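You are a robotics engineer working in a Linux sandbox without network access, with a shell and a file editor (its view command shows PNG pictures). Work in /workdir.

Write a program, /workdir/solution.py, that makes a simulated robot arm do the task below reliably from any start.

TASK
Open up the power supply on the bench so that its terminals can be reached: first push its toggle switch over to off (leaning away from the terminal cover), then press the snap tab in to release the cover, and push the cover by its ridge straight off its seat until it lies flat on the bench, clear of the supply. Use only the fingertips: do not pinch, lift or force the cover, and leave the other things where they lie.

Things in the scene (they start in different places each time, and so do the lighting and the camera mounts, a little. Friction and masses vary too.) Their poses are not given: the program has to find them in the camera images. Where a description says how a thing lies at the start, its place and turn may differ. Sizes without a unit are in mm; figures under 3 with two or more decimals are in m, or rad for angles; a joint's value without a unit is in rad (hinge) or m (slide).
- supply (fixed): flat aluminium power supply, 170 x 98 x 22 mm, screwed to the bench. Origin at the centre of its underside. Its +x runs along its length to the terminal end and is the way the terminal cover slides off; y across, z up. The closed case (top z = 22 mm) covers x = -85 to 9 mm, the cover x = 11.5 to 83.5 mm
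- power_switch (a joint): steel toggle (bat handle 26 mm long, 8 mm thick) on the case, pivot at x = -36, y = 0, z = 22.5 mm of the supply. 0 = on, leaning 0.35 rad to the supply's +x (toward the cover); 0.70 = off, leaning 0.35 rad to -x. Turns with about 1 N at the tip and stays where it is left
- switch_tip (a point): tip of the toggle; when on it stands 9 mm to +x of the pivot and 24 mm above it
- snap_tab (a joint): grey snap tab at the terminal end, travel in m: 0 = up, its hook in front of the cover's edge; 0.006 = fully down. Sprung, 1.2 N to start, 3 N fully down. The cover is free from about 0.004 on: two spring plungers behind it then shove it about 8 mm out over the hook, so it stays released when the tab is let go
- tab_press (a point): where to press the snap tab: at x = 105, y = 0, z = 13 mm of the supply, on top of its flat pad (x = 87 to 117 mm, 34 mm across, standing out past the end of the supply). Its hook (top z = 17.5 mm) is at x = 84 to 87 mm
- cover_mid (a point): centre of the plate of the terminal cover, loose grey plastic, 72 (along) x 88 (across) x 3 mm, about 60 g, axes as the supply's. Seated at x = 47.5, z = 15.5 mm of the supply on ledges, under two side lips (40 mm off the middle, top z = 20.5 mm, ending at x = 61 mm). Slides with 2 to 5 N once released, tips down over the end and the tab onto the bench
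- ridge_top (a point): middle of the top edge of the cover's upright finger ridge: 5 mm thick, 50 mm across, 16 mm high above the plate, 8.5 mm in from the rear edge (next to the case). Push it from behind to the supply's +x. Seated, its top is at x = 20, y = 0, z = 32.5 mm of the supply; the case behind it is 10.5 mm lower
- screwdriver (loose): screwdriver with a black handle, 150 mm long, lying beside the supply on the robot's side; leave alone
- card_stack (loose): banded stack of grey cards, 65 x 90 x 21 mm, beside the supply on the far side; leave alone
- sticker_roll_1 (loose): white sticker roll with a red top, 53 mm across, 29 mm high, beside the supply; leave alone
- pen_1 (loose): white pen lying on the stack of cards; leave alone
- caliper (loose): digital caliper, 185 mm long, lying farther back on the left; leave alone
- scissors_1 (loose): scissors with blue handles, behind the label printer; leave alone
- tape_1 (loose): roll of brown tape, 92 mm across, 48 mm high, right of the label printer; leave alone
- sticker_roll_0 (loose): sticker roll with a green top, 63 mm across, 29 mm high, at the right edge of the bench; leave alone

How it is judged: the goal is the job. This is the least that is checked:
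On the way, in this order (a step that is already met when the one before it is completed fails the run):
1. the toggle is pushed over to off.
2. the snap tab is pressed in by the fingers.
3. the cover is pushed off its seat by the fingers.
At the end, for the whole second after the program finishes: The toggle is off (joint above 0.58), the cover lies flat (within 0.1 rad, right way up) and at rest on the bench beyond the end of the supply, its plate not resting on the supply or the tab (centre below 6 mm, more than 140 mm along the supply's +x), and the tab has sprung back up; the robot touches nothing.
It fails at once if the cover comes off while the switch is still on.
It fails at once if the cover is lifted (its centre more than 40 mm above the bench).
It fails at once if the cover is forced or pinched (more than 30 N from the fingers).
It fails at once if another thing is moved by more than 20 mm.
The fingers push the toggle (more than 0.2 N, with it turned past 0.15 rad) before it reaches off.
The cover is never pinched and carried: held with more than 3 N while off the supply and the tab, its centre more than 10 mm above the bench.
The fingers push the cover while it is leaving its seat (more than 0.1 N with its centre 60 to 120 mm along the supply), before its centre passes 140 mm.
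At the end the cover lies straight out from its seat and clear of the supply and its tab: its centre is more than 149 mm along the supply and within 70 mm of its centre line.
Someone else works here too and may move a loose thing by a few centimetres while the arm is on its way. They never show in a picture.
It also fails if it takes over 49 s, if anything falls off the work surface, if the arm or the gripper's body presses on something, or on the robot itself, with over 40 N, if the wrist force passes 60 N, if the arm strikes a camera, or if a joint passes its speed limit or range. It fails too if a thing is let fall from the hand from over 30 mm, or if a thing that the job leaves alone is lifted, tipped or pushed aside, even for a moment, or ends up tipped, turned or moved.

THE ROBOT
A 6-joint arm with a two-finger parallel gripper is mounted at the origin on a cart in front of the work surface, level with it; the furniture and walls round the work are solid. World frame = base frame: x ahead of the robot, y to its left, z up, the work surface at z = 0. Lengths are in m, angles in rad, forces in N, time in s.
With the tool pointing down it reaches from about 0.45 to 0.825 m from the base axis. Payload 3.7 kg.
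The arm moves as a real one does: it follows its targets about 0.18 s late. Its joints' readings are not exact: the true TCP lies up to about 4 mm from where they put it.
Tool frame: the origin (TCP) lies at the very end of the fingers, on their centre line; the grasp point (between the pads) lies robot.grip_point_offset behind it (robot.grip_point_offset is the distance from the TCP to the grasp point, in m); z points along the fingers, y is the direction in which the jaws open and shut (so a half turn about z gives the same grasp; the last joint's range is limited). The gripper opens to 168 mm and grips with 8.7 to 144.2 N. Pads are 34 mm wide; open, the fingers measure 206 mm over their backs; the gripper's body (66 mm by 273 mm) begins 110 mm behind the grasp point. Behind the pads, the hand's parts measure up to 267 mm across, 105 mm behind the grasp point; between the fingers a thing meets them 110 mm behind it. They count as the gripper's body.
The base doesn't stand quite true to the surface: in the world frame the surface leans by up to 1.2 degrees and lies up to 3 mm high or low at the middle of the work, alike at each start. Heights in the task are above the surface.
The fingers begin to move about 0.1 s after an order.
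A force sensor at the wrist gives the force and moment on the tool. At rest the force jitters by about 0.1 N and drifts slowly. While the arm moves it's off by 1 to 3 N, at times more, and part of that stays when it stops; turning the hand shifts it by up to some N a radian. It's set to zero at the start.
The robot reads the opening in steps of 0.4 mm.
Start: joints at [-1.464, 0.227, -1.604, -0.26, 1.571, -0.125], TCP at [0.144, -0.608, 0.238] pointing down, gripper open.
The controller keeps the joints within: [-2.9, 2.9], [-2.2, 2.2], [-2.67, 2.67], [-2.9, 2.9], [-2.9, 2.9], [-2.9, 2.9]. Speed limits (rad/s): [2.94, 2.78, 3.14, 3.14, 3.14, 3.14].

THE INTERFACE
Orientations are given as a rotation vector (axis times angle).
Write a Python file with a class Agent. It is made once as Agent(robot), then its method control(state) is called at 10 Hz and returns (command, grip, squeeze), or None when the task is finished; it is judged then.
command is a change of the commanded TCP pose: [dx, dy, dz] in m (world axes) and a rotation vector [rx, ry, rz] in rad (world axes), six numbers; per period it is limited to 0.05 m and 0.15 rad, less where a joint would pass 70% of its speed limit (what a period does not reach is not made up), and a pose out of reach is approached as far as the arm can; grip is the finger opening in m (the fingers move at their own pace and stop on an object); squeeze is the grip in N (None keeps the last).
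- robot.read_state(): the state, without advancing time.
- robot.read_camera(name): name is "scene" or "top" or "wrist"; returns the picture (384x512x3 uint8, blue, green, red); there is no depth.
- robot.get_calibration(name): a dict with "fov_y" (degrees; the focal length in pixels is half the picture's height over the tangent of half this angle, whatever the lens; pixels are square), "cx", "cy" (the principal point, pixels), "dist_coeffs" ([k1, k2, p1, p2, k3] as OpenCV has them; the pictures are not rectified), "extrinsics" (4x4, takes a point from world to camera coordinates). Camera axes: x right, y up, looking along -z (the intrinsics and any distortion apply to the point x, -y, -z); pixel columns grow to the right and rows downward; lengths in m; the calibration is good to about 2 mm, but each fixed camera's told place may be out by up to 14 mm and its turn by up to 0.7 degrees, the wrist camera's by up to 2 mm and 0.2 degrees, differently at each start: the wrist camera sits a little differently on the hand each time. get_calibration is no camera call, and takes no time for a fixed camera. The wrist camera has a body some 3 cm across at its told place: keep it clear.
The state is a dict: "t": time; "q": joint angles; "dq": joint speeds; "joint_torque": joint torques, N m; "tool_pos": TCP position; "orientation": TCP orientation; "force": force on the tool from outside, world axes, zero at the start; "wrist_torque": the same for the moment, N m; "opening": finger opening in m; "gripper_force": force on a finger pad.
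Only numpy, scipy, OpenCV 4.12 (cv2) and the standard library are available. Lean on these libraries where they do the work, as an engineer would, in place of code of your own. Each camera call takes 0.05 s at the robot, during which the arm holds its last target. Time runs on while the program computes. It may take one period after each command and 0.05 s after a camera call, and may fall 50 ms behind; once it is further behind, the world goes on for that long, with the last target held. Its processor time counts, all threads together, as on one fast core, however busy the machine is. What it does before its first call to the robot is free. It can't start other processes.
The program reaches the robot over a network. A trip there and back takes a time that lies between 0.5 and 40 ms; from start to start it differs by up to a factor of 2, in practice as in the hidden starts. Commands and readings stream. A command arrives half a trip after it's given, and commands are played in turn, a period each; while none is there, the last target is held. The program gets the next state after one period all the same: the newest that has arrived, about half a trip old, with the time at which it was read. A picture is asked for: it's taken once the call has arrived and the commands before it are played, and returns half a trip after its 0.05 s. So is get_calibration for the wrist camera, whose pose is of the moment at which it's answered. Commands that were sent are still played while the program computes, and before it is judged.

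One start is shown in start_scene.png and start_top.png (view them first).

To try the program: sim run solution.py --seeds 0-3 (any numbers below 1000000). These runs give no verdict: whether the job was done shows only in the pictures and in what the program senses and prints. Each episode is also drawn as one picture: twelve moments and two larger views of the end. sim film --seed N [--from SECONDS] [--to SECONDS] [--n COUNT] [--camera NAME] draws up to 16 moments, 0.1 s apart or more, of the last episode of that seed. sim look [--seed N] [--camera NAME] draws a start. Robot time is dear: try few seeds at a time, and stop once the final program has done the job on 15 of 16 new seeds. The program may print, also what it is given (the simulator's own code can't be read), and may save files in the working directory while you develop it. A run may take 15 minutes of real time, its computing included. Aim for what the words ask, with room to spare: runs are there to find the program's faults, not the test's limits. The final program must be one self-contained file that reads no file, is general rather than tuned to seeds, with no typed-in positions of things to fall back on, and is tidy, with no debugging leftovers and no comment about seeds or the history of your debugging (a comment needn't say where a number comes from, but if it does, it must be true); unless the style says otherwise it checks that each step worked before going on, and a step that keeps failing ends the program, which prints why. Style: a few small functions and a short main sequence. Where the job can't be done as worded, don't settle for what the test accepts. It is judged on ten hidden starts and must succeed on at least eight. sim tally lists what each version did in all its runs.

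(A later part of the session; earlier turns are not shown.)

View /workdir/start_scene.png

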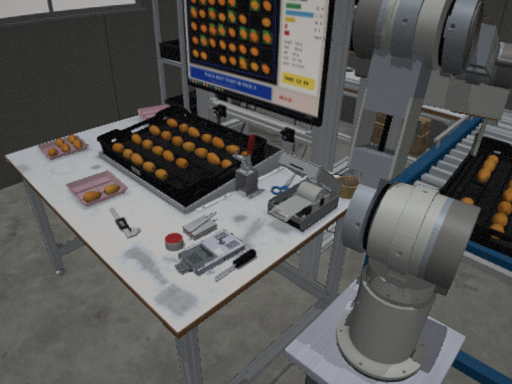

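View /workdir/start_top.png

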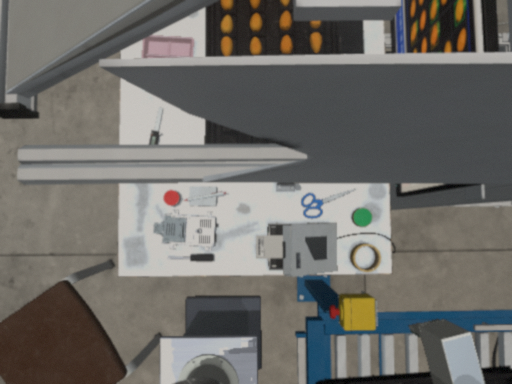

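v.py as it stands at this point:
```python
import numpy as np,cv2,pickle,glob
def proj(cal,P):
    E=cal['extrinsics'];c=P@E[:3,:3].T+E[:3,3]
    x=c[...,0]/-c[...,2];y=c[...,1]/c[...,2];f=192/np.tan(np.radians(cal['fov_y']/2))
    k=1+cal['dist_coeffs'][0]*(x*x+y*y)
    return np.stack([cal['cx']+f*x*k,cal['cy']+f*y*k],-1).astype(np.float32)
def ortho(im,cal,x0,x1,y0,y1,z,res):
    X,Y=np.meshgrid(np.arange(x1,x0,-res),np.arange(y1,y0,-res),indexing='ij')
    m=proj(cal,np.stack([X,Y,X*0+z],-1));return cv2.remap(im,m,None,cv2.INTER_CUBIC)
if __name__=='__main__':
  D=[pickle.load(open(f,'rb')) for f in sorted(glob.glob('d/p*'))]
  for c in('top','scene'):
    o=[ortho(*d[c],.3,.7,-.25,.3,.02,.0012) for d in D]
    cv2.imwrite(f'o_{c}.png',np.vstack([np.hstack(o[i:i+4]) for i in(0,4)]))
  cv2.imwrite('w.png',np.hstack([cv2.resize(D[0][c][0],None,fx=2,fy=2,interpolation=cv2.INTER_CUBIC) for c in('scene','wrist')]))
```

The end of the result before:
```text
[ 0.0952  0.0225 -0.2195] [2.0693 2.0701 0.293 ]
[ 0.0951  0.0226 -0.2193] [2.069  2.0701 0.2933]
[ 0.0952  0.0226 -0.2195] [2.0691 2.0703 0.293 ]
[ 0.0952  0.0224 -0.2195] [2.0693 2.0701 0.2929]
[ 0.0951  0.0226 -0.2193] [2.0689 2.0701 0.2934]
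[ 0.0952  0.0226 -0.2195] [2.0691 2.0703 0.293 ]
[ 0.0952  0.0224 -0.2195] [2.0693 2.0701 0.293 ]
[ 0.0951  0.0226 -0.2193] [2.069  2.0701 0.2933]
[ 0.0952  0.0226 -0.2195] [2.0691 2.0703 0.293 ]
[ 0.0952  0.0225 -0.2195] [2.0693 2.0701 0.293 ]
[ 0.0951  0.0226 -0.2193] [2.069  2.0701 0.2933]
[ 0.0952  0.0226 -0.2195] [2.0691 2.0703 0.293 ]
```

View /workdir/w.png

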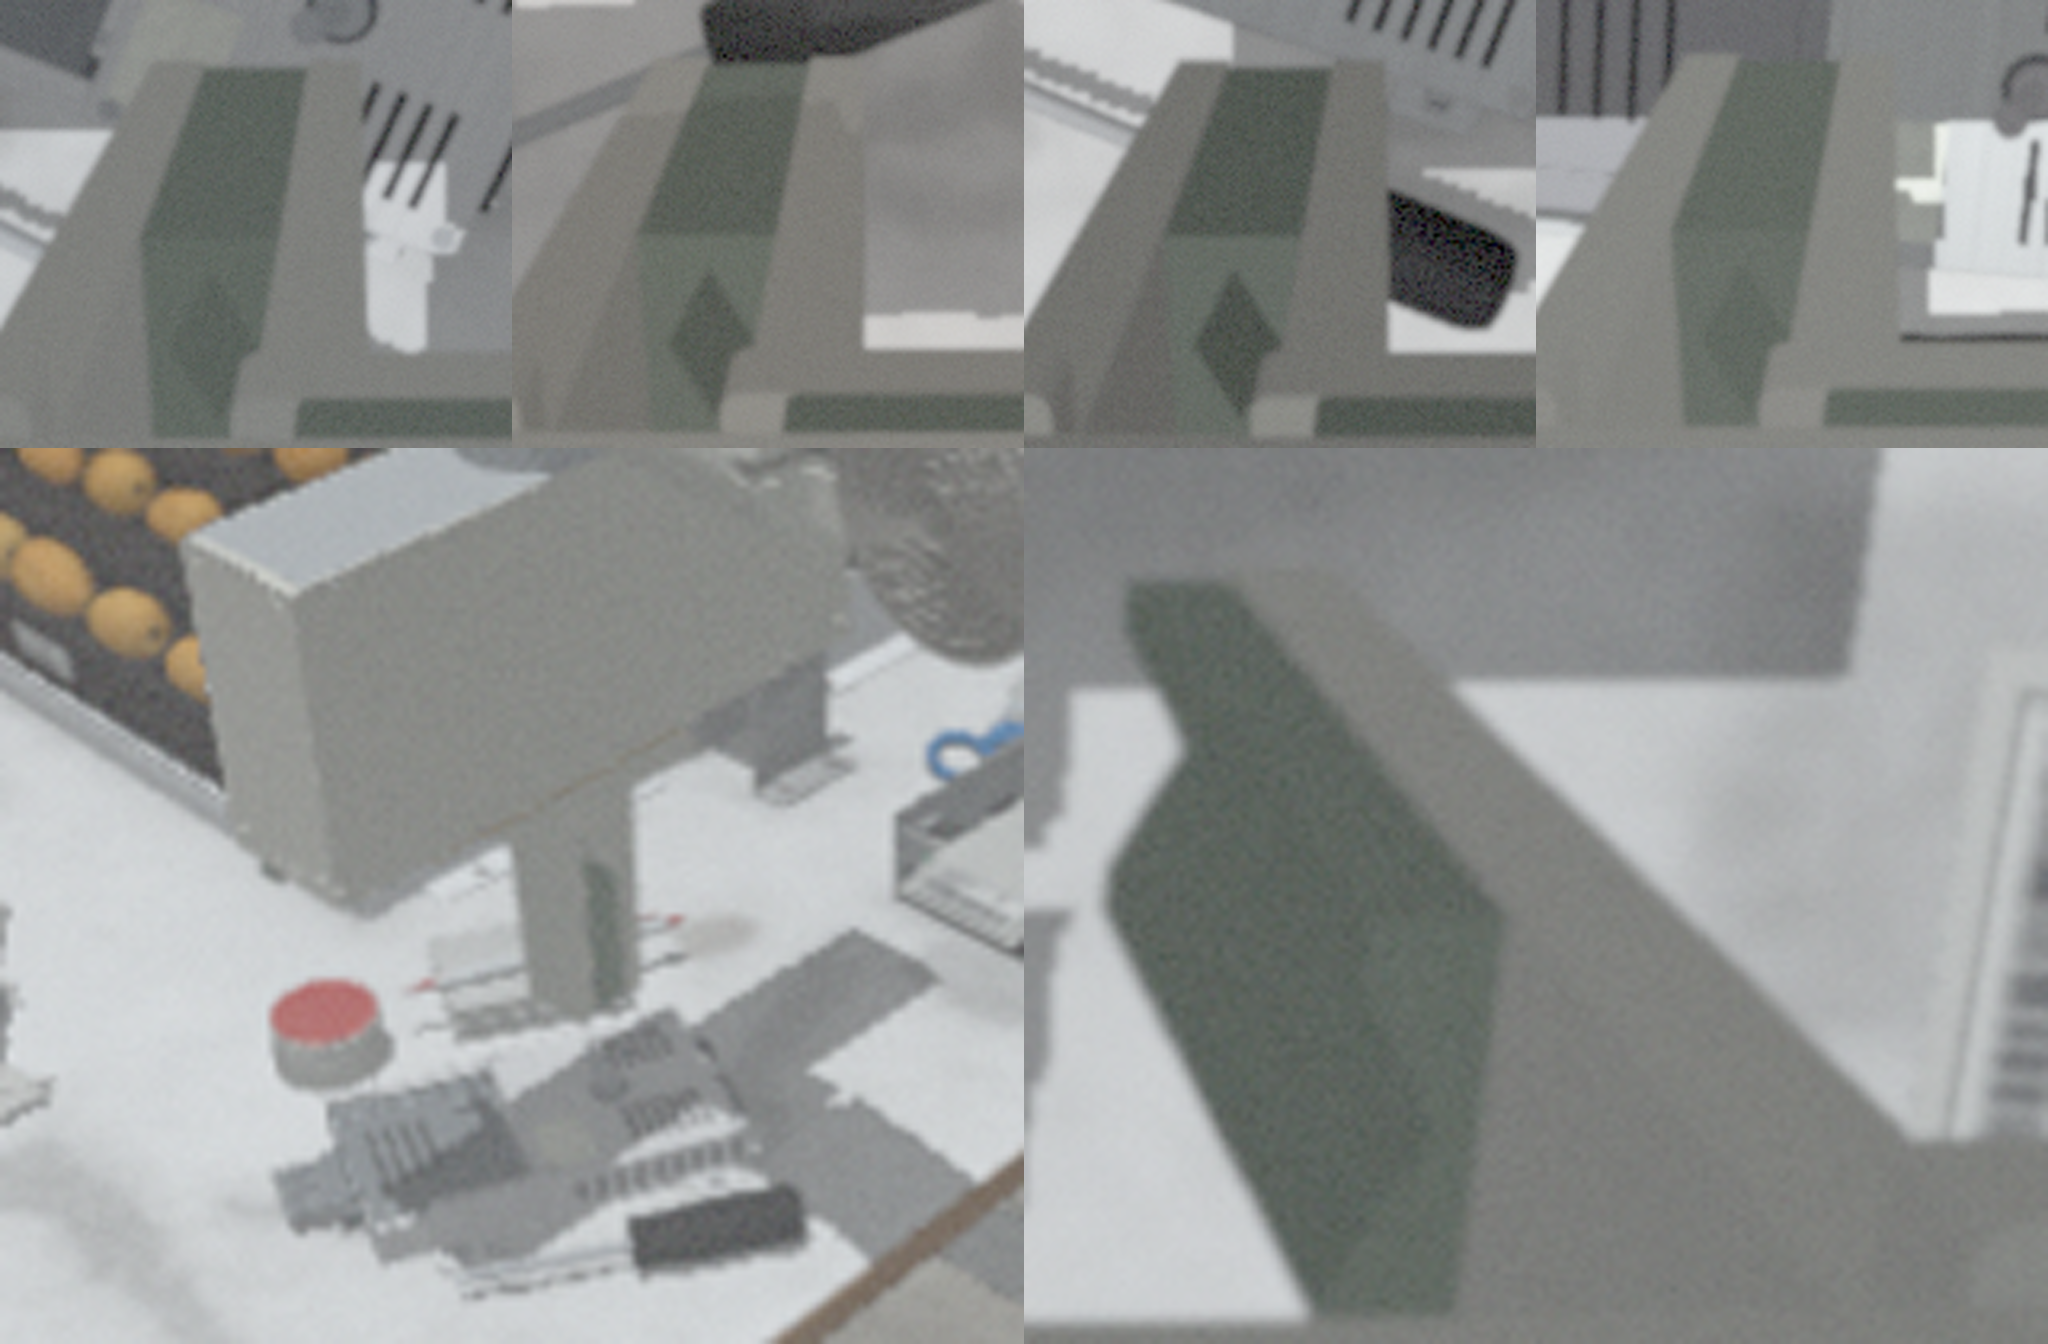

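```bash
cd /workdir; cat > v4.py <<'E'
from v import *
D=[pickle.load(open(f,'rb')) for f in sorted(glob.glob('d/w*'))]
from scipy.optimize import least_squares
def back(cal,uv,z): return least_squares(lambda p:proj(cal,np.r_[p,z]).astype(float)-uv,[.5,.05],diff_step=1e-3).x
# outer ends of the outermost case slots
U=[[(521,299),(606,335),(437,489),(518,520)],[(1325-1024,80),(1416-1024,40),(1421-1024,297),(1508-1024,261)],[(539,966-768),(628,998-768),(464,1172-768),(549,1201-768)]]
o=[]
for d,u in zip(D,U):
    im,cal=d[2]['wrist'];P=np.array([back(cal,np.array(a)/2-.25,.022) for a in u])
    ex=P[0]-P[1]+P[2]-P[3];ey=P[2]+P[3]-P[0]-P[1];print(np.linalg.norm(ex)/2,np.linalg.norm(ey)/2)
    ey/=np.linalg.norm(ey);ex=np.array([ey[1],-ey[0]]);c=P.mean(0)+.057*ex;print(c,np.arctan2(ex[1],ex[0]))
    X,Y=np.meshgrid(np.arange(-.1,.13,.000125),np.arange(.055,-.055,-.000125))
    W=np.dstack([c+X[...,None]*ex+Y[...,None]*ey,np.where(X<.01,.022,np.where(X<.087,.017,.013))])
    a=cv2.remap(im,proj(cal,W),None,cv2.INTER_CUBIC);a=(255*(a/255)**.7).astype(np.uint8)
    for x in range(-100,130,10):
        cv2.line(a,((x+100)*8,430),((x+100)*8,450),(0,0,255));cv2.putText(a,str(x),((x+100)*8,470),0,.5,(0,0,255))
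    o.append(a)
cv2.imwrite('w.png',np.vstack(o[1:]))
E
python3 v4.py
```

View /workdir/w.png

```text
0.03291612715881724 0.07844613342283542
[0.50842834 0.05398121] 1.164109069318356
0.03292098203318015 0.07814718840441036
[0.55028915 0.09686486] 1.9552588417812011
0.03273901790778549 0.07828277475572151
[0.54011454 0.04676874] 1.2282487237175381
```

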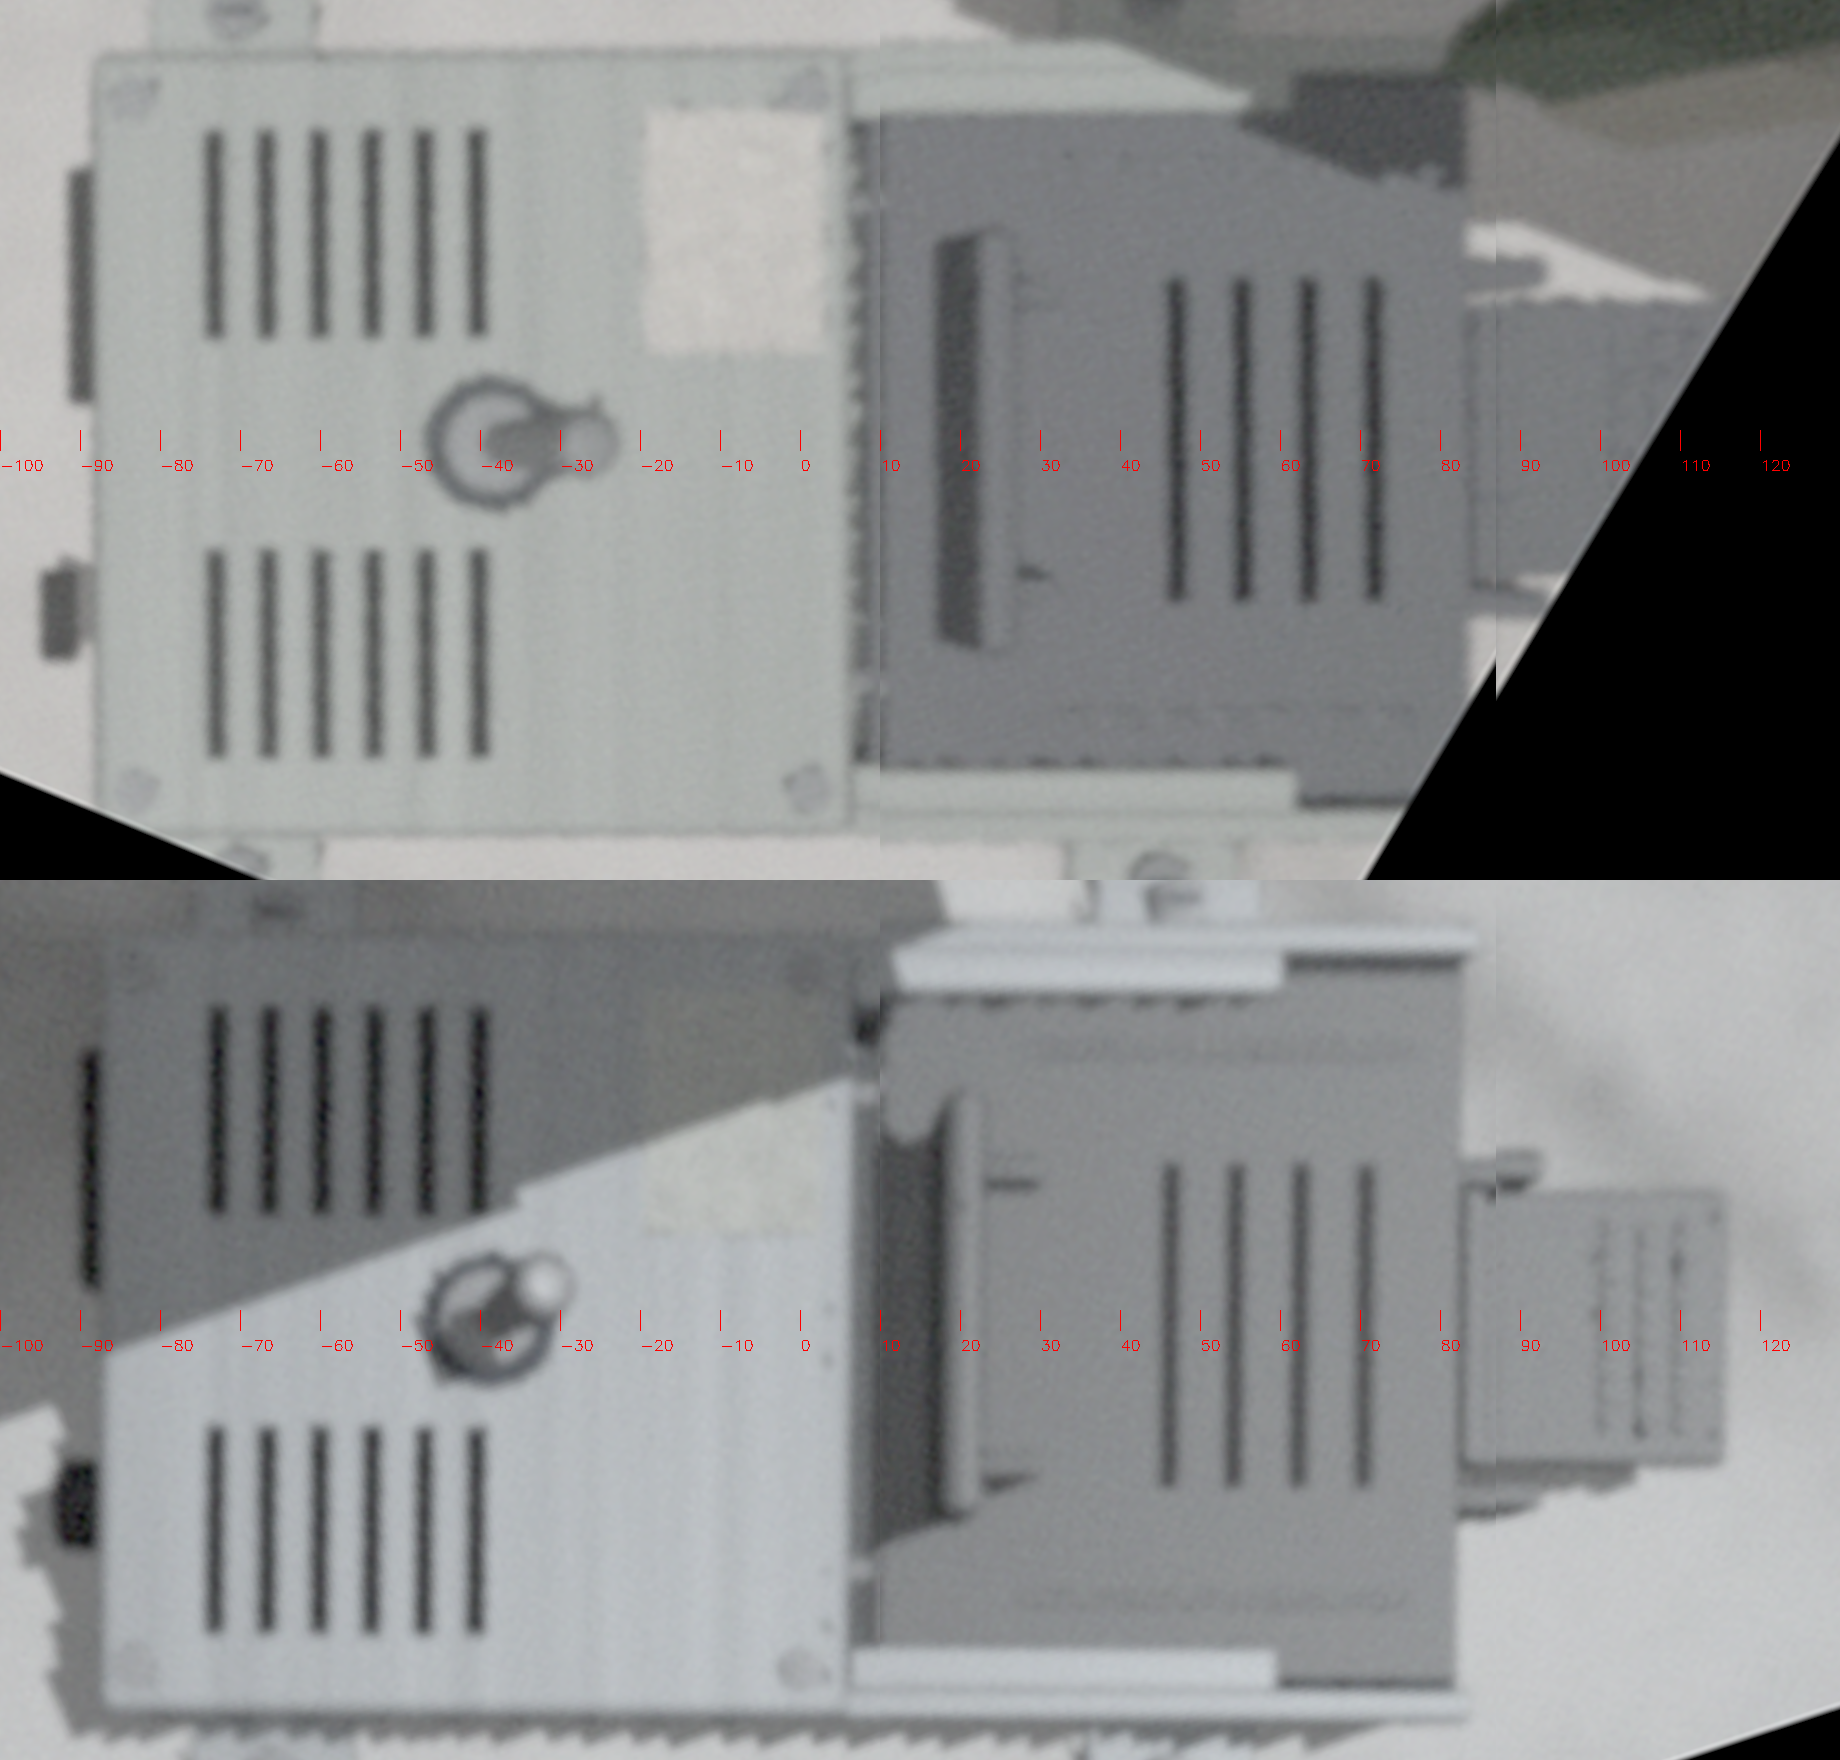

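```bash
cd /workdir; cat > solution.py <<'E'
"""Switch the power supply off, release its snap tab and push its cover onto the bench.

The top camera finds the supply roughly and the wrist camera fixes its pose from the vent
slots. The shut fingertips do the work; each step is checked by touch or by sight.
World coordinates are in m; coordinates in the supply's or the cover's frame are in mm.
"""
from dataclasses import dataclass

import cv2
import numpy as np
from scipy.ndimage import map_coordinates
from scipy.optimize import least_squares
from scipy.spatial.transform import Rotation
from scipy.special import ndtr

MM = 0.001
PERIOD = 0.1
OPEN, SHUT, SQUEEZE = 0.168, 0.0, 20.0
FINGER_HALF = 19.0        # half the thickness of the shut fingers, along the jaws
SWING_RADIUS = 0.5

CASE_TOP = 22.0
PLATE_THICKNESS = 3.0
COVER_SEAT = np.array([47.5, 0.0, 17.0])    # middle of the plate's upper face
COVER_GOAL, COVER_CLEAR = 165.0, 156.0      # the plate leaves the tab at 153
RIDGE_BACK = -30.0                          # the ridge's rear face, in the cover's frame
TOGGLE_HEIGHT = 39.0                        # over the ridge, under the toggle's tip
TOGGLE_OFF_X = -37.8                        # the handle's near side at that height, when off
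TAB_TOP, TAB_BOTTOM = 13.0, 7.0
TAB_PRESS_X = 119.0                         # keeps the fingers clear of the released cover


class StepFailed(Exception):
    """A step did not work; the message says why."""


@dataclass
class Frame:
    """A level frame with its origin in the world (m) and its own coordinates in mm."""
    origin: np.ndarray
    yaw: float

    @property
    def axes(self):
        return Rotation.from_euler("z", self.yaw).as_matrix()

    def world(self, points):
        return self.origin + MM * np.asarray(points) @ self.axes.T

    def local(self, points):
        return (points - self.origin) @ self.axes / MM

    def moved(self, offset, turn=0.0):
        return Frame(self.world(offset), self.yaw + turn)


# ---------------------------------------------------------------- seeing

def grid(box, step, z):
    """Points that cover box = (x0, x1, y0, y1) at height z."""
    x, y = np.meshgrid(np.arange(box[0], box[1], step), np.arange(box[2], box[3], step))
    return np.dstack([x, y, np.full(x.shape, z)])


@dataclass
class Pattern:
    """Dark rectangles (x0, x1, y0, y1, darkness) within a box at height z of a thing."""
    box: tuple
    z: float
    marks: list

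    def draw(self, step):
        x, y, _ = np.moveaxis(grid(self.box, step, self.z), 2, 0)

        def band(u, low, high):
            return ndtr((u - low) / (0.7 * step)) - ndtr((u - high) / (0.7 * step))

        return sum(dark * band(x, x0, x1) * band(y, y0, y1)
                   for x0, x1, y0, y1, dark in self.marks).astype(np.float32)


VENT_ROWS = [(-39, -13), (13, 39)]
SUPPLY_FROM_AFAR = Pattern((-88, 130, -56, 56), 18.0, [
    (10, 84, -42, 42, 1.0), (84, 117, -17, 17, 1.0), (-43, -27, -7, 7, 0.8),
    *[(-72, -36, *row, 0.7) for row in VENT_ROWS]])
CASE_SLOTS = Pattern((-77, -31, -45, 45), CASE_TOP, [
    (x - 1.1, x + 1.1, *row, 1.0) for x in -70 + 6.5 * np.arange(6) for row in VENT_ROWS])
COVER_SLOTS = Pattern((-12, 32, -27, 27), 0.0, [
    (x - 1.0, x + 1.0, -20, 20, 1.0) for x in 8.0 * np.arange(4)])


def darkness(grey):
    """How dark each pixel is, with black things counting no more than grey ones."""
    return 1 - np.clip(grey / np.percentile(grey, 92), 0.6, 1.0)


def thin_lines(grey):
    """Contrast of thin dark lines, much the same in light and in shadow."""
    return 1 - grey / cv2.morphologyEx(grey, cv2.MORPH_CLOSE, np.ones((7, 7), np.uint8))


class View:
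    """A filtered camera picture that can be sampled at world points."""

    def __init__(self, robot, camera, feature):
        grey = cv2.cvtColor(robot.read_camera(camera), cv2.COLOR_BGR2GRAY)
        self.image = feature(grey.astype(np.float32) + 1).astype(np.float32)
        self.calibration = robot.get_calibration(camera)

    def sample(self, points):
        cal = self.calibration
        pose = np.asarray(cal["extrinsics"])
        seen = points @ pose[:3, :3].T + pose[:3, 3]
        x, y = -seen[..., 0] / seen[..., 2], seen[..., 1] / seen[..., 2]
        k1, k2, _, _, k3 = cal["dist_coeffs"]
        focal = len(self.image) / 2 / np.tan(np.radians(cal["fov_y"]) / 2)
        scale = focal * np.polyval([k3, k2, k1, 1], x * x + y * y)
        return map_coordinates(self.image, [cal["cy"] + scale * y, cal["cx"] + scale * x], order=1)


def search(view, pattern, guess, reach, turns, step):
    """Best match within reach (mm) of the guess, over the given turns: (correlation, frame)."""
    template = pattern.draw(step)
    area = grid(np.add(pattern.box, [-reach, reach, -reach, reach]), step, pattern.z)
    matches = []
    for turn in turns:
        frame = guess.moved([0, 0, 0], turn)
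        scores = cv2.matchTemplate(view.sample(frame.world(area)), template, cv2.TM_CCOEFF_NORMED)
        _, score, _, (col, row) = cv2.minMaxLoc(scores)
        matches.append((score, frame.moved([col * step - reach, row * step - reach, 0])))
    return max(matches, key=lambda match: match[0])


def refine(views, pattern, guess, step=0.8):
    """Fit place, height and turn to all the views at once: (correlation, frame)."""
    def unit(values):
        values = values.ravel().astype(float) - values.mean()
        return values / (np.linalg.norm(values) + 1e-9)

    def pose(p):
        return guess.moved(p[:3], np.radians(p[3]))

    def mismatch(p):
        places = pose(p).world(points)
        return np.concatenate([unit(view.sample(places)) - template for view in views])

    def slopes(p):
        return np.column_stack([(mismatch(p + d) - mismatch(p - d)) / 0.2 for d in 0.1 * np.eye(4)])

    points, template = grid(pattern.box, step, pattern.z), unit(pattern.draw(step))
    fit = least_squares(mismatch, np.zeros(4), slopes, ftol=1e-5, max_nfev=20)
    return 1 - fit.cost / len(views), pose(fit.x)


def spot_supply(robot):
    """Rough pose of the supply from the top camera, searching the space ahead of the arm."""
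    view = View(robot, "top", darkness)
    ahead = Frame(np.array([0.6, 0.0, 0.0]), 0.0)
    _, rough = search(view, SUPPLY_FROM_AFAR, ahead, 300, np.radians(np.arange(0, 360, 10)), 5)
    score, supply = search(view, SUPPLY_FROM_AFAR, rough, 16, np.radians(np.arange(-8, 9)), 2)
    if score < 0.55:
        raise StepFailed(f"the top camera does not show the supply (match {score:.2f})")
    return supply


def find_slots(view, pattern, guess, max_degrees):
    """Frame of the thing that bears these slots, near the guess; None if they aren't seen."""
    turns = np.radians(np.arange(-max_degrees, max_degrees + 1, 2))
    _, rough = search(view, pattern, guess, 45, turns, 1)
    score, frame = refine([view], pattern, rough)
    return frame if score > 0.6 else None


# ---------------------------------------------------------------- moving

def hand_turn(supply, lean=0.0):
    """Fingers down, jaws along the supply, camera away from the base; top leaning to its +x."""
    side = np.sign(supply.axes[:, 1] @ supply.origin)
    return Rotation.from_euler("ZYZ", [supply.yaw, lean, side * np.pi / 2]) \
        * Rotation.from_euler("x", np.pi)


def eased(seconds):
    """Shares of a smooth move, one for each period."""
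    steps = max(2, int(np.ceil(seconds / PERIOD)))
    return (1 - np.cos(np.pi * np.arange(1, steps + 1) / steps)) / 2


class Arm:
    """Motions, as generators of one command per period. Speeds are in mm/s."""

    def __init__(self, state):
        self.state = state
        self.position = np.array(state["tool_pos"])
        self.rotation = Rotation.from_rotvec(state["orientation"])
        self.grip = OPEN

    def command(self, position, rotation):
        change = np.r_[position - self.position, (rotation * self.rotation.inv()).as_rotvec()]
        self.position, self.rotation = position, rotation
        return change, self.grip, SQUEEZE

    def wait(self, seconds):
        for _ in range(round(seconds / PERIOD)):
            yield self.command(self.position, self.rotation)

    def follow(self, path, rotation, seconds):
        start = self.rotation
        turn = (rotation * start.inv()).as_rotvec()
        for share in eased(max(seconds, np.linalg.norm(turn) / 0.6)):
            yield self.command(path(share), Rotation.from_rotvec(share * turn) * start)

    def move(self, goal, rotation=None, speed=180.0):
        start, way = self.position, goal - self.position
        yield from self.follow(lambda share: start + share * way,
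                               self.rotation if rotation is None else rotation,
                               0.3 + np.linalg.norm(way) / (speed * MM))

    def swing(self, goal, rotation):
        """Go round the base at the present height, drawn in, to above the goal."""
        start = self.position
        (r0, a0), (r1, a1) = [(np.hypot(p[0], p[1]), np.arctan2(p[1], p[0])) for p in (start, goal)]

        def path(share):
            angle = a0 + share * (a1 - a0)
            radius = (SWING_RADIUS + (r0 - SWING_RADIUS) * (1 - share) ** 4
                      + (r1 - SWING_RADIUS) * share ** 4)
            return np.array([radius * np.cos(angle), radius * np.sin(angle), start[2]])

        yield from self.follow(path, rotation, 0.5 + abs(a1 - a0) / 0.5)

    def push(self, goal, speed, limit):
        """Move to the goal unless the force changes by limit (N); if it does, ease off and
        return where that happened."""
        yield from self.wait(0.4)
        rest = np.array(self.state["force"])
        steps = int(np.ceil(np.linalg.norm(goal - self.position) / (speed * MM * PERIOD)))
        for target in [*np.linspace(self.position, goal, steps + 1)[1:], goal, goal, goal]:
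            yield self.command(target, self.rotation)
            if np.linalg.norm(self.state["force"] - rest) > limit:
                stop = np.array(self.state["tool_pos"])
                yield self.command(stop, self.rotation)
                return stop
        return None


# ---------------------------------------------------------------- the job

def look(robot, arm, supply, x, height):
    """A wrist picture of the supply's centre line at x, with the fingers drawn aside."""
    toward_base = -np.sign(supply.axes[:, 1] @ supply.origin)
    yield from arm.move(supply.world([x, 25 * toward_base, height]), hand_turn(supply))
    yield from arm.wait(0.6)
    return View(robot, "wrist", thin_lines)


def rise(arm, supply, height):
    x, y, _ = supply.local(arm.position)
    yield from arm.move(supply.world([x, y, height]))


def locate_supply(robot, arm):
    rough = spot_supply(robot)
    yield from arm.swing(rough.origin, hand_turn(rough))
    for x in (0, -40, 20):
        view = yield from look(robot, arm, rough, x, 80)
        supply = find_slots(view, CASE_SLOTS, rough, 8)
        if supply and abs(supply.origin[2]) < 15 * MM:
            return supply
    raise StepFailed("the wrist camera does not show the supply's vents")


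def switch_off(arm, supply):
    """Push the toggle away from the cover until its end stop is felt where off should be."""
    off = TOGGLE_OFF_X + FINGER_HALF
    start = off + 24
    arm.grip = SHUT
    yield from arm.move(supply.world([start, 0, 70]), hand_turn(supply))
    yield from arm.wait(0.8)
    if arm.state["opening"] > 10 * MM:
        raise StepFailed("the fingers did not shut")
    for _ in range(2):
        yield from arm.move(supply.world([start, 0, TOGGLE_HEIGHT]))
        yield from arm.move(supply.world([off + 7, 0, TOGGLE_HEIGHT]), speed=30)
        stop = yield from arm.push(supply.world([off - 7, 0, TOGGLE_HEIGHT]), 5, 4.5)
        yield from arm.move(supply.world([start, 0, TOGGLE_HEIGHT + 6]))
        if stop is not None and supply.local(stop)[0] < off + 4.5:
            return
    raise StepFailed("the toggle's end stop was not felt at off")


def release_cover(robot, arm, supply):
    """Press the tab until the cover is seen to have sprung out; return the tab's felt height."""
    for limit in (5.5, 8.0):
        yield from arm.move(supply.world([TAB_PRESS_X, 0, 45]))
        yield from arm.move(supply.world([TAB_PRESS_X, 0, TAB_TOP + 4]))
        stop = yield from arm.push(supply.world([TAB_PRESS_X, 0, TAB_BOTTOM - 8]), 5, limit)
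        yield from arm.wait(0.3)
        yield from rise(arm, supply, 45)
        view = yield from look(robot, arm, supply, 80, 80)
        cover = find_slots(view, COVER_SLOTS, supply.moved(COVER_SEAT), 2)
        if stop is not None and cover and supply.local(cover.origin)[0] > COVER_SEAT[0] + 3:
            return supply.local(stop)[2] + TAB_TOP - TAB_BOTTOM
    raise StepFailed("pressing the tab did not release the cover")


def slide_cover(arm, supply):
    """Feel for the case behind the ridge, then push the ridge until the cover leaves the tab."""
    yield from arm.move(supply.world([-1, 0, 50]))
    yield from arm.move(supply.world([-1, 0, CASE_TOP + 6]))
    stop = yield from arm.push(supply.world([-1, 0, CASE_TOP - 7]), 4, 2.5)
    if stop is None:
        raise StepFailed("the case was not felt behind the ridge")
    height = supply.local(stop)[2] + 4
    yield from rise(arm, supply, height)
    if (yield from arm.push(supply.world([122 - FINGER_HALF, 0, height]), 25, 15)) is not None:
        raise StepFailed("the cover jams on its seat")


def clear_cover(robot, arm, supply, tab_top):
    """Lean the fingers so that their front edge reaches the fallen ridge while their heel
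    clears the hook, and push until the cover is seen to lie clear of the tab."""
    lean = 0.22
    edge = FINGER_HALF * np.array([np.cos(lean), 0, -np.sin(lean)])
    for _ in range(2):
        yield from arm.move(supply.world([106, 0, tab_top + 14] - edge), hand_turn(supply, lean))
        yield from arm.move(supply.world([106, 0, tab_top + 2.5] - edge), speed=30)
        yield from arm.push(supply.world([COVER_GOAL + RIDGE_BACK, 0, tab_top + 2.5] - edge), 20, 8)
        yield from arm.move(supply.world(supply.local(arm.position) + [-8, 0, 4]))
        view = yield from look(robot, arm, supply, 125, 80)
        cover = find_slots(view, COVER_SLOTS, supply.moved([COVER_GOAL, 0, PLATE_THICKNESS]), 24)
        if cover and supply.local(cover.origin)[0] > COVER_CLEAR:
            return
    raise StepFailed("the cover is not seen on the bench, clear of the tab")


def open_supply(robot, arm):
    try:
        supply = yield from locate_supply(robot, arm)
        yield from switch_off(arm, supply)
        tab_top = yield from release_cover(robot, arm, supply)
        yield from slide_cover(arm, supply)
        yield from clear_cover(robot, arm, supply, tab_top)
        print("Done: the supply is off and its cover lies clear on the bench.")
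    except StepFailed as reason:
        print(f"Stopped: {reason}.")
        yield from arm.move(arm.position + [0, 0, 40 * MM])
        yield from arm.wait(0.4)


class Agent:
    def __init__(self, robot):
        self.arm = Arm(robot.read_state())
        self.job = open_supply(robot, self.arm)

    def control(self, state):
        self.arm.state = state
        return next(self.job, None)
E
cat > off.py <<'E'
from solution import *
import pickle,glob,time
np.set_printoptions(precision=4,suppress=True)
class Rb:
    def __init__(s,d):s.d=d
    def read_camera(s,c):return s.d[c][0]
    def get_calibration(s,c):return s.d[c][1]
import solution
for f in sorted(glob.glob('d/p*')):
    d=pickle.load(open(f,'rb'));t=time.time();s=spot_supply(Rb(d));t=time.time()-t
    v=View(Rb(d),'top',darkness)
    al=[search(v,SUPPLY_FROM_AFAR,Frame(np.array([.6,0,0]),0),300,[a],5) for a in np.radians(np.arange(0,360,10))]
    oth=max((a for a in al if np.linalg.norm(a[1].origin-s.origin)>.04),key=lambda a:a[0])
    print(s,round(t,2),max(a[0] for a in al),oth)
for f in sorted(glob.glob('d/w*')):
    d=pickle.load(open(f,'rb'));s=spot_supply(Rb(d[0]));print(s)
    for k in(1,2,3):
        v=View(Rb(d[k]),'wrist',thin_lines);t=time.time();a=find_slots(v,CASE_SLOTS,s,8);t=time.time()-t
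        if a:
            c=find_slots(v,COVER_SLOTS,a.moved(COVER_SEAT),2)
            print('  ',a,round(refine([v],CASE_SLOTS,a)[0],2),round(t,2),c and (a.local(c.origin),round(c.yaw-a.yaw,3),round(refine([v],COVER_SLOTS,c)[0],2)))
E
python3 off.py
```

```text
Frame(origin=array([0.4818, 0.0088, 0.    ]), yaw=np.float64(1.4486232791552935)) 0.08 0.8534529209136963 (0.7487696409225464, Frame(origin=array([0.5124, 0.1083, 0.    ]), yaw=np.float64(4.1887902047863905)))
Frame(origin=array([0.5568, 0.0508, 0.    ]), yaw=np.float64(1.2217304763960306)) 0.08 0.8791345357894897 (0.7766890525817871, Frame(origin=array([0.5664, 0.1616, 0.    ]), yaw=np.float64(4.886921905584122)))
Frame(origin=array([0.522, 0.057, 0.   ]), yaw=np.float64(1.134464013796314)) 0.08 0.8836734890937805 (0.7928326725959778, Frame(origin=array([0.545, 0.165, 0.   ]), yaw=np.float64(4.71238898038469)))
Frame(origin=array([0.546 , 0.1102, 0.    ]), yaw=np.float64(1.9547687622336491)) 0.08 0.8994956016540527 (0.7608746886253357, Frame(origin=array([0.4768, 0.1866, 0.    ]), yaw=np.float64(5.759586531581287)))
Frame(origin=array([ 0.5569, -0.0025,  0.    ]), yaw=np.float64(1.3788101090755203)) 0.07 0.9061907529830933 (0.8002730011940002, Frame(origin=array([0.5466, 0.1029, 0.    ]), yaw=np.float64(5.061454830783556)))
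Frame(origin=array([ 0.5124, -0.0179,  0.    ]), yaw=np.float64(1.4660765716752369)) 0.08 0.8588811755180359 (0.7952287197113037, Frame(origin=array([0.4874, 0.0851, 0.    ]), yaw=np.float64(5.235987755982989)))
Frame(origin=array([0.4647, 0.0107, 0.    ]), yaw=np.float64(1.4311699866353502)) 0.07 0.9056865572929382 (0.8112586736679077, Frame(origin=array([0.5132, 0.1034, 0.    ]), yaw=np.float64(3.839724354387525)))
Frame(origin=array([0.5432, 0.0183, 0.    ]), yaw=np.float64(1.3439035240356336)) 0.08 0.8922537565231323 (0.7715114951133728, Frame(origin=array([0.53  , 0.1212, 0.    ]), yaw=np.float64(5.235987755982989)))
Frame(origin=array([0.522, 0.057, 0.   ]), yaw=np.float64(1.134464013796314))
   Frame(origin=array([0.5078, 0.0519, 0.0024]), yaw=np.float64(1.1593873569024156)) 0.95 0.06 (array([47.8623, -0.8382, 21.7102]), np.float64(-0.0), np.float64(0.93))
   Frame(origin=array([0.5081, 0.0512, 0.0021]), yaw=np.float64(1.1598705997112884)) 0.97 0.06 (array([48.2254, -0.3808, 19.9226]), np.float64(-0.003), np.float64(0.97))
   Frame(origin=array([0.5082, 0.0511, 0.0015]), yaw=np.float64(1.159780947083715)) 0.82 0.05 (array([48.3075, -0.5281, 20.8318]), np.float64(-0.002), np.float64(0.97))
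Frame(origin=array([0.546 , 0.1102, 0.    ]), yaw=np.float64(1.9547687622336491))
   Frame(origin=array([0.5512, 0.0943, 0.0025]), yaw=np.float64(1.9604348483956726)) 0.94 0.04 (array([46.9099, -0.107 , 22.9532]), np.float64(0.002), np.float64(0.95))
   Frame(origin=array([0.5517, 0.0938, 0.0027]), yaw=np.float64(1.960006129146884)) 0.96 0.05 (array([47.1243, -0.0303, 21.1996]), np.float64(-0.0), np.float64(0.99))
   Frame(origin=array([0.5518, 0.0938, 0.003 ]), yaw=np.float64(1.9601051363909459)) 0.96 0.05 (array([47.218 ,  0.0099, 20.9214]), np.float64(0.001), np.float64(0.99))
Frame(origin=array([0.5568, 0.0508, 0.    ]), yaw=np.float64(1.2217304763960306))
   Frame(origin=array([0.5392, 0.044 , 0.0002]), yaw=np.float64(1.2222685202880568)) 0.91 0.04 (array([48.1711, -0.4897, 21.0984]), np.float64(-0.003), np.float64(0.96))
   Frame(origin=array([0.5397, 0.0439, 0.0011]), yaw=np.float64(1.221814021312147)) 0.96 0.07 (array([48.1339, -0.3654, 19.6051]), np.float64(-0.004), np.float64(0.99))
   Frame(origin=array([0.5398, 0.0439, 0.0012]), yaw=np.float64(1.2219434086874392)) 0.96 0.06 (array([48.0991, -0.3342, 19.7691]), np.float64(-0.003), np.float64(0.99))
Frame(origin=array([0.4818, 0.0088, 0.    ]), yaw=np.float64(1.4486232791552935))
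   Frame(origin=array([0.4782, 0.0185, 0.0018]), yaw=np.float64(1.4659993393403314)) 0.9 0.05 (array([47.7924, -1.2124, 23.5035]), np.float64(0.002), np.float64(0.9))
   Frame(origin=array([0.4786, 0.018 , 0.002 ]), yaw=np.float64(1.4661535864118276)) 0.96 0.05 (array([48.3269, -0.6633, 19.5735]), np.float64(-0.002), np.float64(0.97))
   Frame(origin=array([0.4786, 0.018 , 0.0021]), yaw=np.float64(1.466019238689868)) 0.96 0.06 (array([48.544 , -0.4803, 18.8433]), np.float64(-0.003), np.float64(0.93))
```

```bash
cd /workdir; python3 - <<'E'
s=open('solution.py').read()
a=s.index('SUPPLY_FROM_AFAR = ');b=s.index('CASE_SLOTS =')
s=s[:a]+'''CASE_FROM_AFAR = Pattern((-82, 2, -46, 46), CASE_TOP, [
    (-43, -27, -7, 7, 0.8), *[(-72, -36, *row, 0.7) for row in VENT_ROWS]])
SUPPLY_FROM_AFAR = Pattern((-88, 130, -56, 56), COVER_SEAT[2], [
    (10, 84, -42, 42, 1.0), (84, 117, -17, 17, 1.0), *CASE_FROM_AFAR.marks])
'''+s[b:]
s=s.replace("for x in 8.0 * np.arange(4)","for x in 0.5 + 8.1 * np.arange(4)")
a=s.index('    _, rough = search(view, SUPPLY_FROM_AFAR');b=s.index('        raise StepFailed(f"the top')
s=s[:a]+'''    matches = []
    for turn in np.radians(np.arange(0, 360, 10)):
        whole, rough = search(view, SUPPLY_FROM_AFAR, ahead, 300, [turn], 5)
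        case, supply = search(view, CASE_FROM_AFAR, rough, 10, np.radians([-4, -2, 0, 2, 4]), 2)
        matches.append(((whole + case) / 2, supply))
    score, supply = max(matches, key=lambda match: match[0])
    if score < 0.55:
'''+s[b:]
open('solution.py','w').write(s)
s=open('off.py').read()
s=s.replace("    oth=","    al=[((a+search(v,CASE_FROM_AFAR,b,10,np.radians([-4,-2,0,2,4]),2)[0])/2,b) for a,b in al]\n    oth=")
open('off.py','w').write(s)
E
python3 off.py
cat > tail.txt <<'E'

import pickle,time
np.set_printoptions(precision=2,suppress=True)
LOG=dict(st=[],ims=[]);G={}
_fs=find_slots
def find_slots(view,pattern,guess,md):
    f=_fs(view,pattern,guess,md)
    sc=f and round(refine([view],pattern,f)[0],2)
    if pattern is CASE_SLOTS and f and 's' not in G:
        G['s']=f;LOG['s']=(f.origin,f.yaw);print('supply',f.origin*1e3,round(f.yaw,3),sc,'rough',f.local(guess.origin),round(guess.yaw-f.yaw,3))
    else: print(round(LOG['st'][-1]['t'],1),'seen',f and (G['s'].local(f.origin),round(float(f.yaw-G['s'].yaw),3)),sc)
    return f
_p=Arm.push
def push(self,goal,*a,**k):
    r=yield from _p(self,goal,*a,**k)
    print(round(self.state['t'],1),'push',G['s'].local(goal),'stop',None if r is None else G['s'].local(r));return r
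Arm.push=push
class RB:
    def __init__(s,r):s.r=r;s.read_state=r.read_state
    def read_camera(s,c):
        s.im=s.r.read_camera(c);return s.im
    def get_calibration(s,c):
        k=s.r.get_calibration(c);LOG['ims'].append((c,s.im,k));return k
_A=Agent
class Agent(_A):
    def __init__(s,r):super().__init__(RB(r))
    def control(s,st):
        LOG['st'].append(dict(st,cmd=s.arm.position))
        r=super().control(st)
        if r is None:
            n=f'd/r{time.time():.2f}.pkl';pickle.dump(LOG,open(n,'wb'));print(n,'maxq',np.abs([a['q'] for a in LOG['st']]).max(0))
        return r
E
cat > go.sh <<'E'
cat solution.py tail.txt > logged.py; sim run logged.py --seeds $1
E
cat > pl.py <<'E'
import sys,pickle,glob
from solution import *
np.set_printoptions(precision=1,suppress=True,floatmode='fixed',sign=' ')
L=pickle.load(open(sys.argv[1],'rb'));s=Frame(*L['s'])
for a in L['st']:
    if float(sys.argv[2])<a['t']<float(sys.argv[3]):print('%.1f'%a['t'],*['%.1f'%v for v in s.local(a['cmd'])[::2]],'|',*['%.1f'%v for v in s.local(a['tool_pos'])],'|',*['%.1f'%v for v in a['force']@s.axes])
E
sh go.sh 0-1
```

```text
Frame(origin=array([0.4817, 0.0068, 0.    ]), yaw=np.float64(1.4660765716752369)) 0.19 0.8698416650295258 (0.4771360605955124, Frame(origin=array([0.5347, 0.0397, 0.    ]), yaw=np.float64(2.792526803190927)))
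Frame(origin=array([0.5561, 0.049 , 0.    ]), yaw=np.float64(1.2217304763960306)) 0.19 0.9022671580314636 (0.6501889228820801, Frame(origin=array([0.575, 0.165, 0.   ]), yaw=np.float64(4.71238898038469)))
Frame(origin=array([0.5229, 0.0542, 0.    ]), yaw=np.float64(1.117010721276371)) 0.16 0.8836102485656738 (0.6773276031017303, Frame(origin=array([0.545, 0.165, 0.   ]), yaw=np.float64(4.71238898038469)))
Frame(origin=array([0.546 , 0.1102, 0.    ]), yaw=np.float64(1.9547687622336491)) 0.16 0.9123370051383972 (0.6023939251899719, Frame(origin=array([0.4797, 0.1989, 0.    ]), yaw=np.float64(5.585053606381854)))
Frame(origin=array([ 0.5566, -0.0045,  0.    ]), yaw=np.float64(1.3962634015954636)) 0.17 0.9194672703742981 (0.5588362663984299, Frame(origin=array([0.5382, 0.0971, 0.    ]), yaw=np.float64(5.235987755982989)))
Frame(origin=array([ 0.5122, -0.0199,  0.    ]), yaw=np.float64(1.4660765716752369)) 0.17 0.9062837362289429 (0.5355333238840103, Frame(origin=array([0.5688, 0.0167, 0.    ]), yaw=np.float64(2.792526803190927)))
Frame(origin=array([0.4647, 0.0107, 0.    ]), yaw=np.float64(1.4311699866353502)) 0.16 0.9269818961620331 (0.538496658205986, Frame(origin=array([0.5206, 0.0449, 0.    ]), yaw=np.float64(2.792526803190927)))
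Frame(origin=array([0.5432, 0.0184, 0.    ]), yaw=np.float64(1.3264502315156903)) 0.16 0.9130848944187164 (0.5881566405296326, Frame(origin=array([0.6055, 0.06  , 0.    ]), yaw=np.float64(2.9670597283903604)))
Frame(origin=array([0.5229, 0.0542, 0.    ]), yaw=np.float64(1.117010721276371))
   Frame(origin=array([0.5078, 0.0519, 0.0024]), yaw=np.float64(1.1593873939923003)) 0.95 0.05 (array([47.8242,  0.0581, 17.7688]), np.float64(-0.0), np.float64(0.92))
   Frame(origin=array([0.5082, 0.0512, 0.0021]), yaw=np.float64(1.159866453698109)) 0.97 0.05 (array([48.2538,  0.5637, 17.1214]), np.float64(-0.004), np.float64(0.97))
   Frame(origin=array([0.5082, 0.0511, 0.0015]), yaw=np.float64(1.1597775459863402)) 0.82 0.07 (array([48.3078,  0.387 , 18.1843]), np.float64(-0.003), np.float64(0.97))
Frame(origin=array([0.546 , 0.1102, 0.    ]), yaw=np.float64(1.9547687622336491))
   Frame(origin=array([0.5512, 0.0943, 0.0025]), yaw=np.float64(1.9604348483956726)) 0.94 0.04 (array([47.9238, -0.0695, 18.3425]), np.float64(0.002), np.float64(0.95))
   Frame(origin=array([0.5517, 0.0938, 0.0027]), yaw=np.float64(1.960006129146884)) 0.96 0.05 (array([48.0572, -0.0619, 18.2096]), np.float64(-0.0), np.float64(0.99))
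   Frame(origin=array([0.5518, 0.0938, 0.003 ]), yaw=np.float64(1.9601051363909459)) 0.96 0.05 (array([48.2459, -0.0535, 17.7579]), np.float64(0.001), np.float64(0.99))
Frame(origin=array([0.5561, 0.049 , 0.    ]), yaw=np.float64(1.2217304763960306))
   Frame(origin=array([0.5392, 0.044 , 0.0002]), yaw=np.float64(1.2222685202880568)) 0.91 0.04 (array([48.342 ,  0.1829, 16.4191]), np.float64(-0.003), np.float64(0.95))
   Frame(origin=array([0.5397, 0.0439, 0.0011]), yaw=np.float64(1.221814021312147)) 0.96 0.06 (array([48.3281,  0.2237, 16.5168]), np.float64(-0.004), np.float64(0.99))
   Frame(origin=array([0.5398, 0.0439, 0.0012]), yaw=np.float64(1.2219434086874392)) 0.96 0.06 (array([48.2807,  0.2267, 16.7428]), np.float64(-0.003), np.float64(0.99))
Frame(origin=array([0.4817, 0.0068, 0.    ]), yaw=np.float64(1.4660765716752369))
   Frame(origin=array([0.4782, 0.0185, 0.0017]), yaw=np.float64(1.4660003838616453)) 0.9 0.04 (array([47.8009,  0.0083, 18.7326]), np.float64(0.002), np.float64(0.9))
   Frame(origin=array([0.4785, 0.018 , 0.002 ]), yaw=np.float64(1.4661559756486253)) 0.96 0.05 (array([48.3678,  0.4583, 16.2923]), np.float64(-0.002), np.float64(0.97))
   Frame(origin=array([0.4786, 0.018 , 0.0021]), yaw=np.float64(1.4660236650853489)) 0.96 0.04 (array([48.54  ,  0.6231, 15.7207]), np.float64(-0.003), np.float64(0.93))
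seed 0: ran (32.57 s, 0.45 s of it while the program computed)
  peaks (forces smoothed over 0.04 s; joint_speed as a share of its limit): {'wrist_N': 26.55, 'joint_speed': 0.25}
  printed:
    supply [508.93  51.33   1.8 ] 1.16 0.97 rough [  8.24 -11.67  -1.8 ] -0.043
    11.0 push [-25.8   0.   39. ] stop [-22.02  -0.13  39.94]
    15.3 push [119.   0.  -1.] stop [118.69  -0.34   9.88]
    17.4 seen (array([54.91, -0.51, 18.22]), -0.003) 0.98
    20.8 push [-1.  0. 15.] stop [-1.39 -0.32 23.74]
    26.1 push [103.     0.    27.74] stop None
    29.4 push [116.46  -0.    22.53] stop None
    31.1 seen (array([165.72,   0.38,   4.84]), -0.006) 0.98
    Done: the supply is off and its cover lies clear on the bench.
    d/r1799188783.23.pkl maxq [1.46 0.53 2.31 1.07 1.57 0.66]
seed 1: ran (32.79 s, 0.38 s of it while the program computed)
  peaks (forces smoothed over 0.04 s; joint_speed as a share of its limit): {'wrist_N': 30.25, 'joint_speed': 0.23}
  printed:
    supply [550.95  92.15   1.21] 1.959 0.95 rough [18.62 -2.24 -1.21] -0.004
    11.7 push [-25.8  -0.   39. ] stop [-23.61   0.09  39.72]
    15.8 push [119.  -0.  -1.] stop [118.57  -0.04  10.89]
    17.9 seen (array([55.13,  0.02, 19.56]), -0.0) 0.98
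    21.0 push [-1.  0. 15.] stop [-1.49  0.06 24.63]
    26.3 push [103.    -0.    28.63] stop None
    29.6 push [116.46  -0.    23.53] stop None
    31.3 seen (array([167.72,  -0.2 ,   5.43]), -0.001) 0.98
    Done: the supply is off and its cover lies clear on the bench.
    d/r1799188784.45.pkl maxq [1.46 0.46 2.21 1.07 1.57 0.4 ]
seed 0 drawn, picture: /workdir/pics/film_14_0.png
seed 1 drawn, picture: /workdir/pics/film_14_1.png
2 run
```

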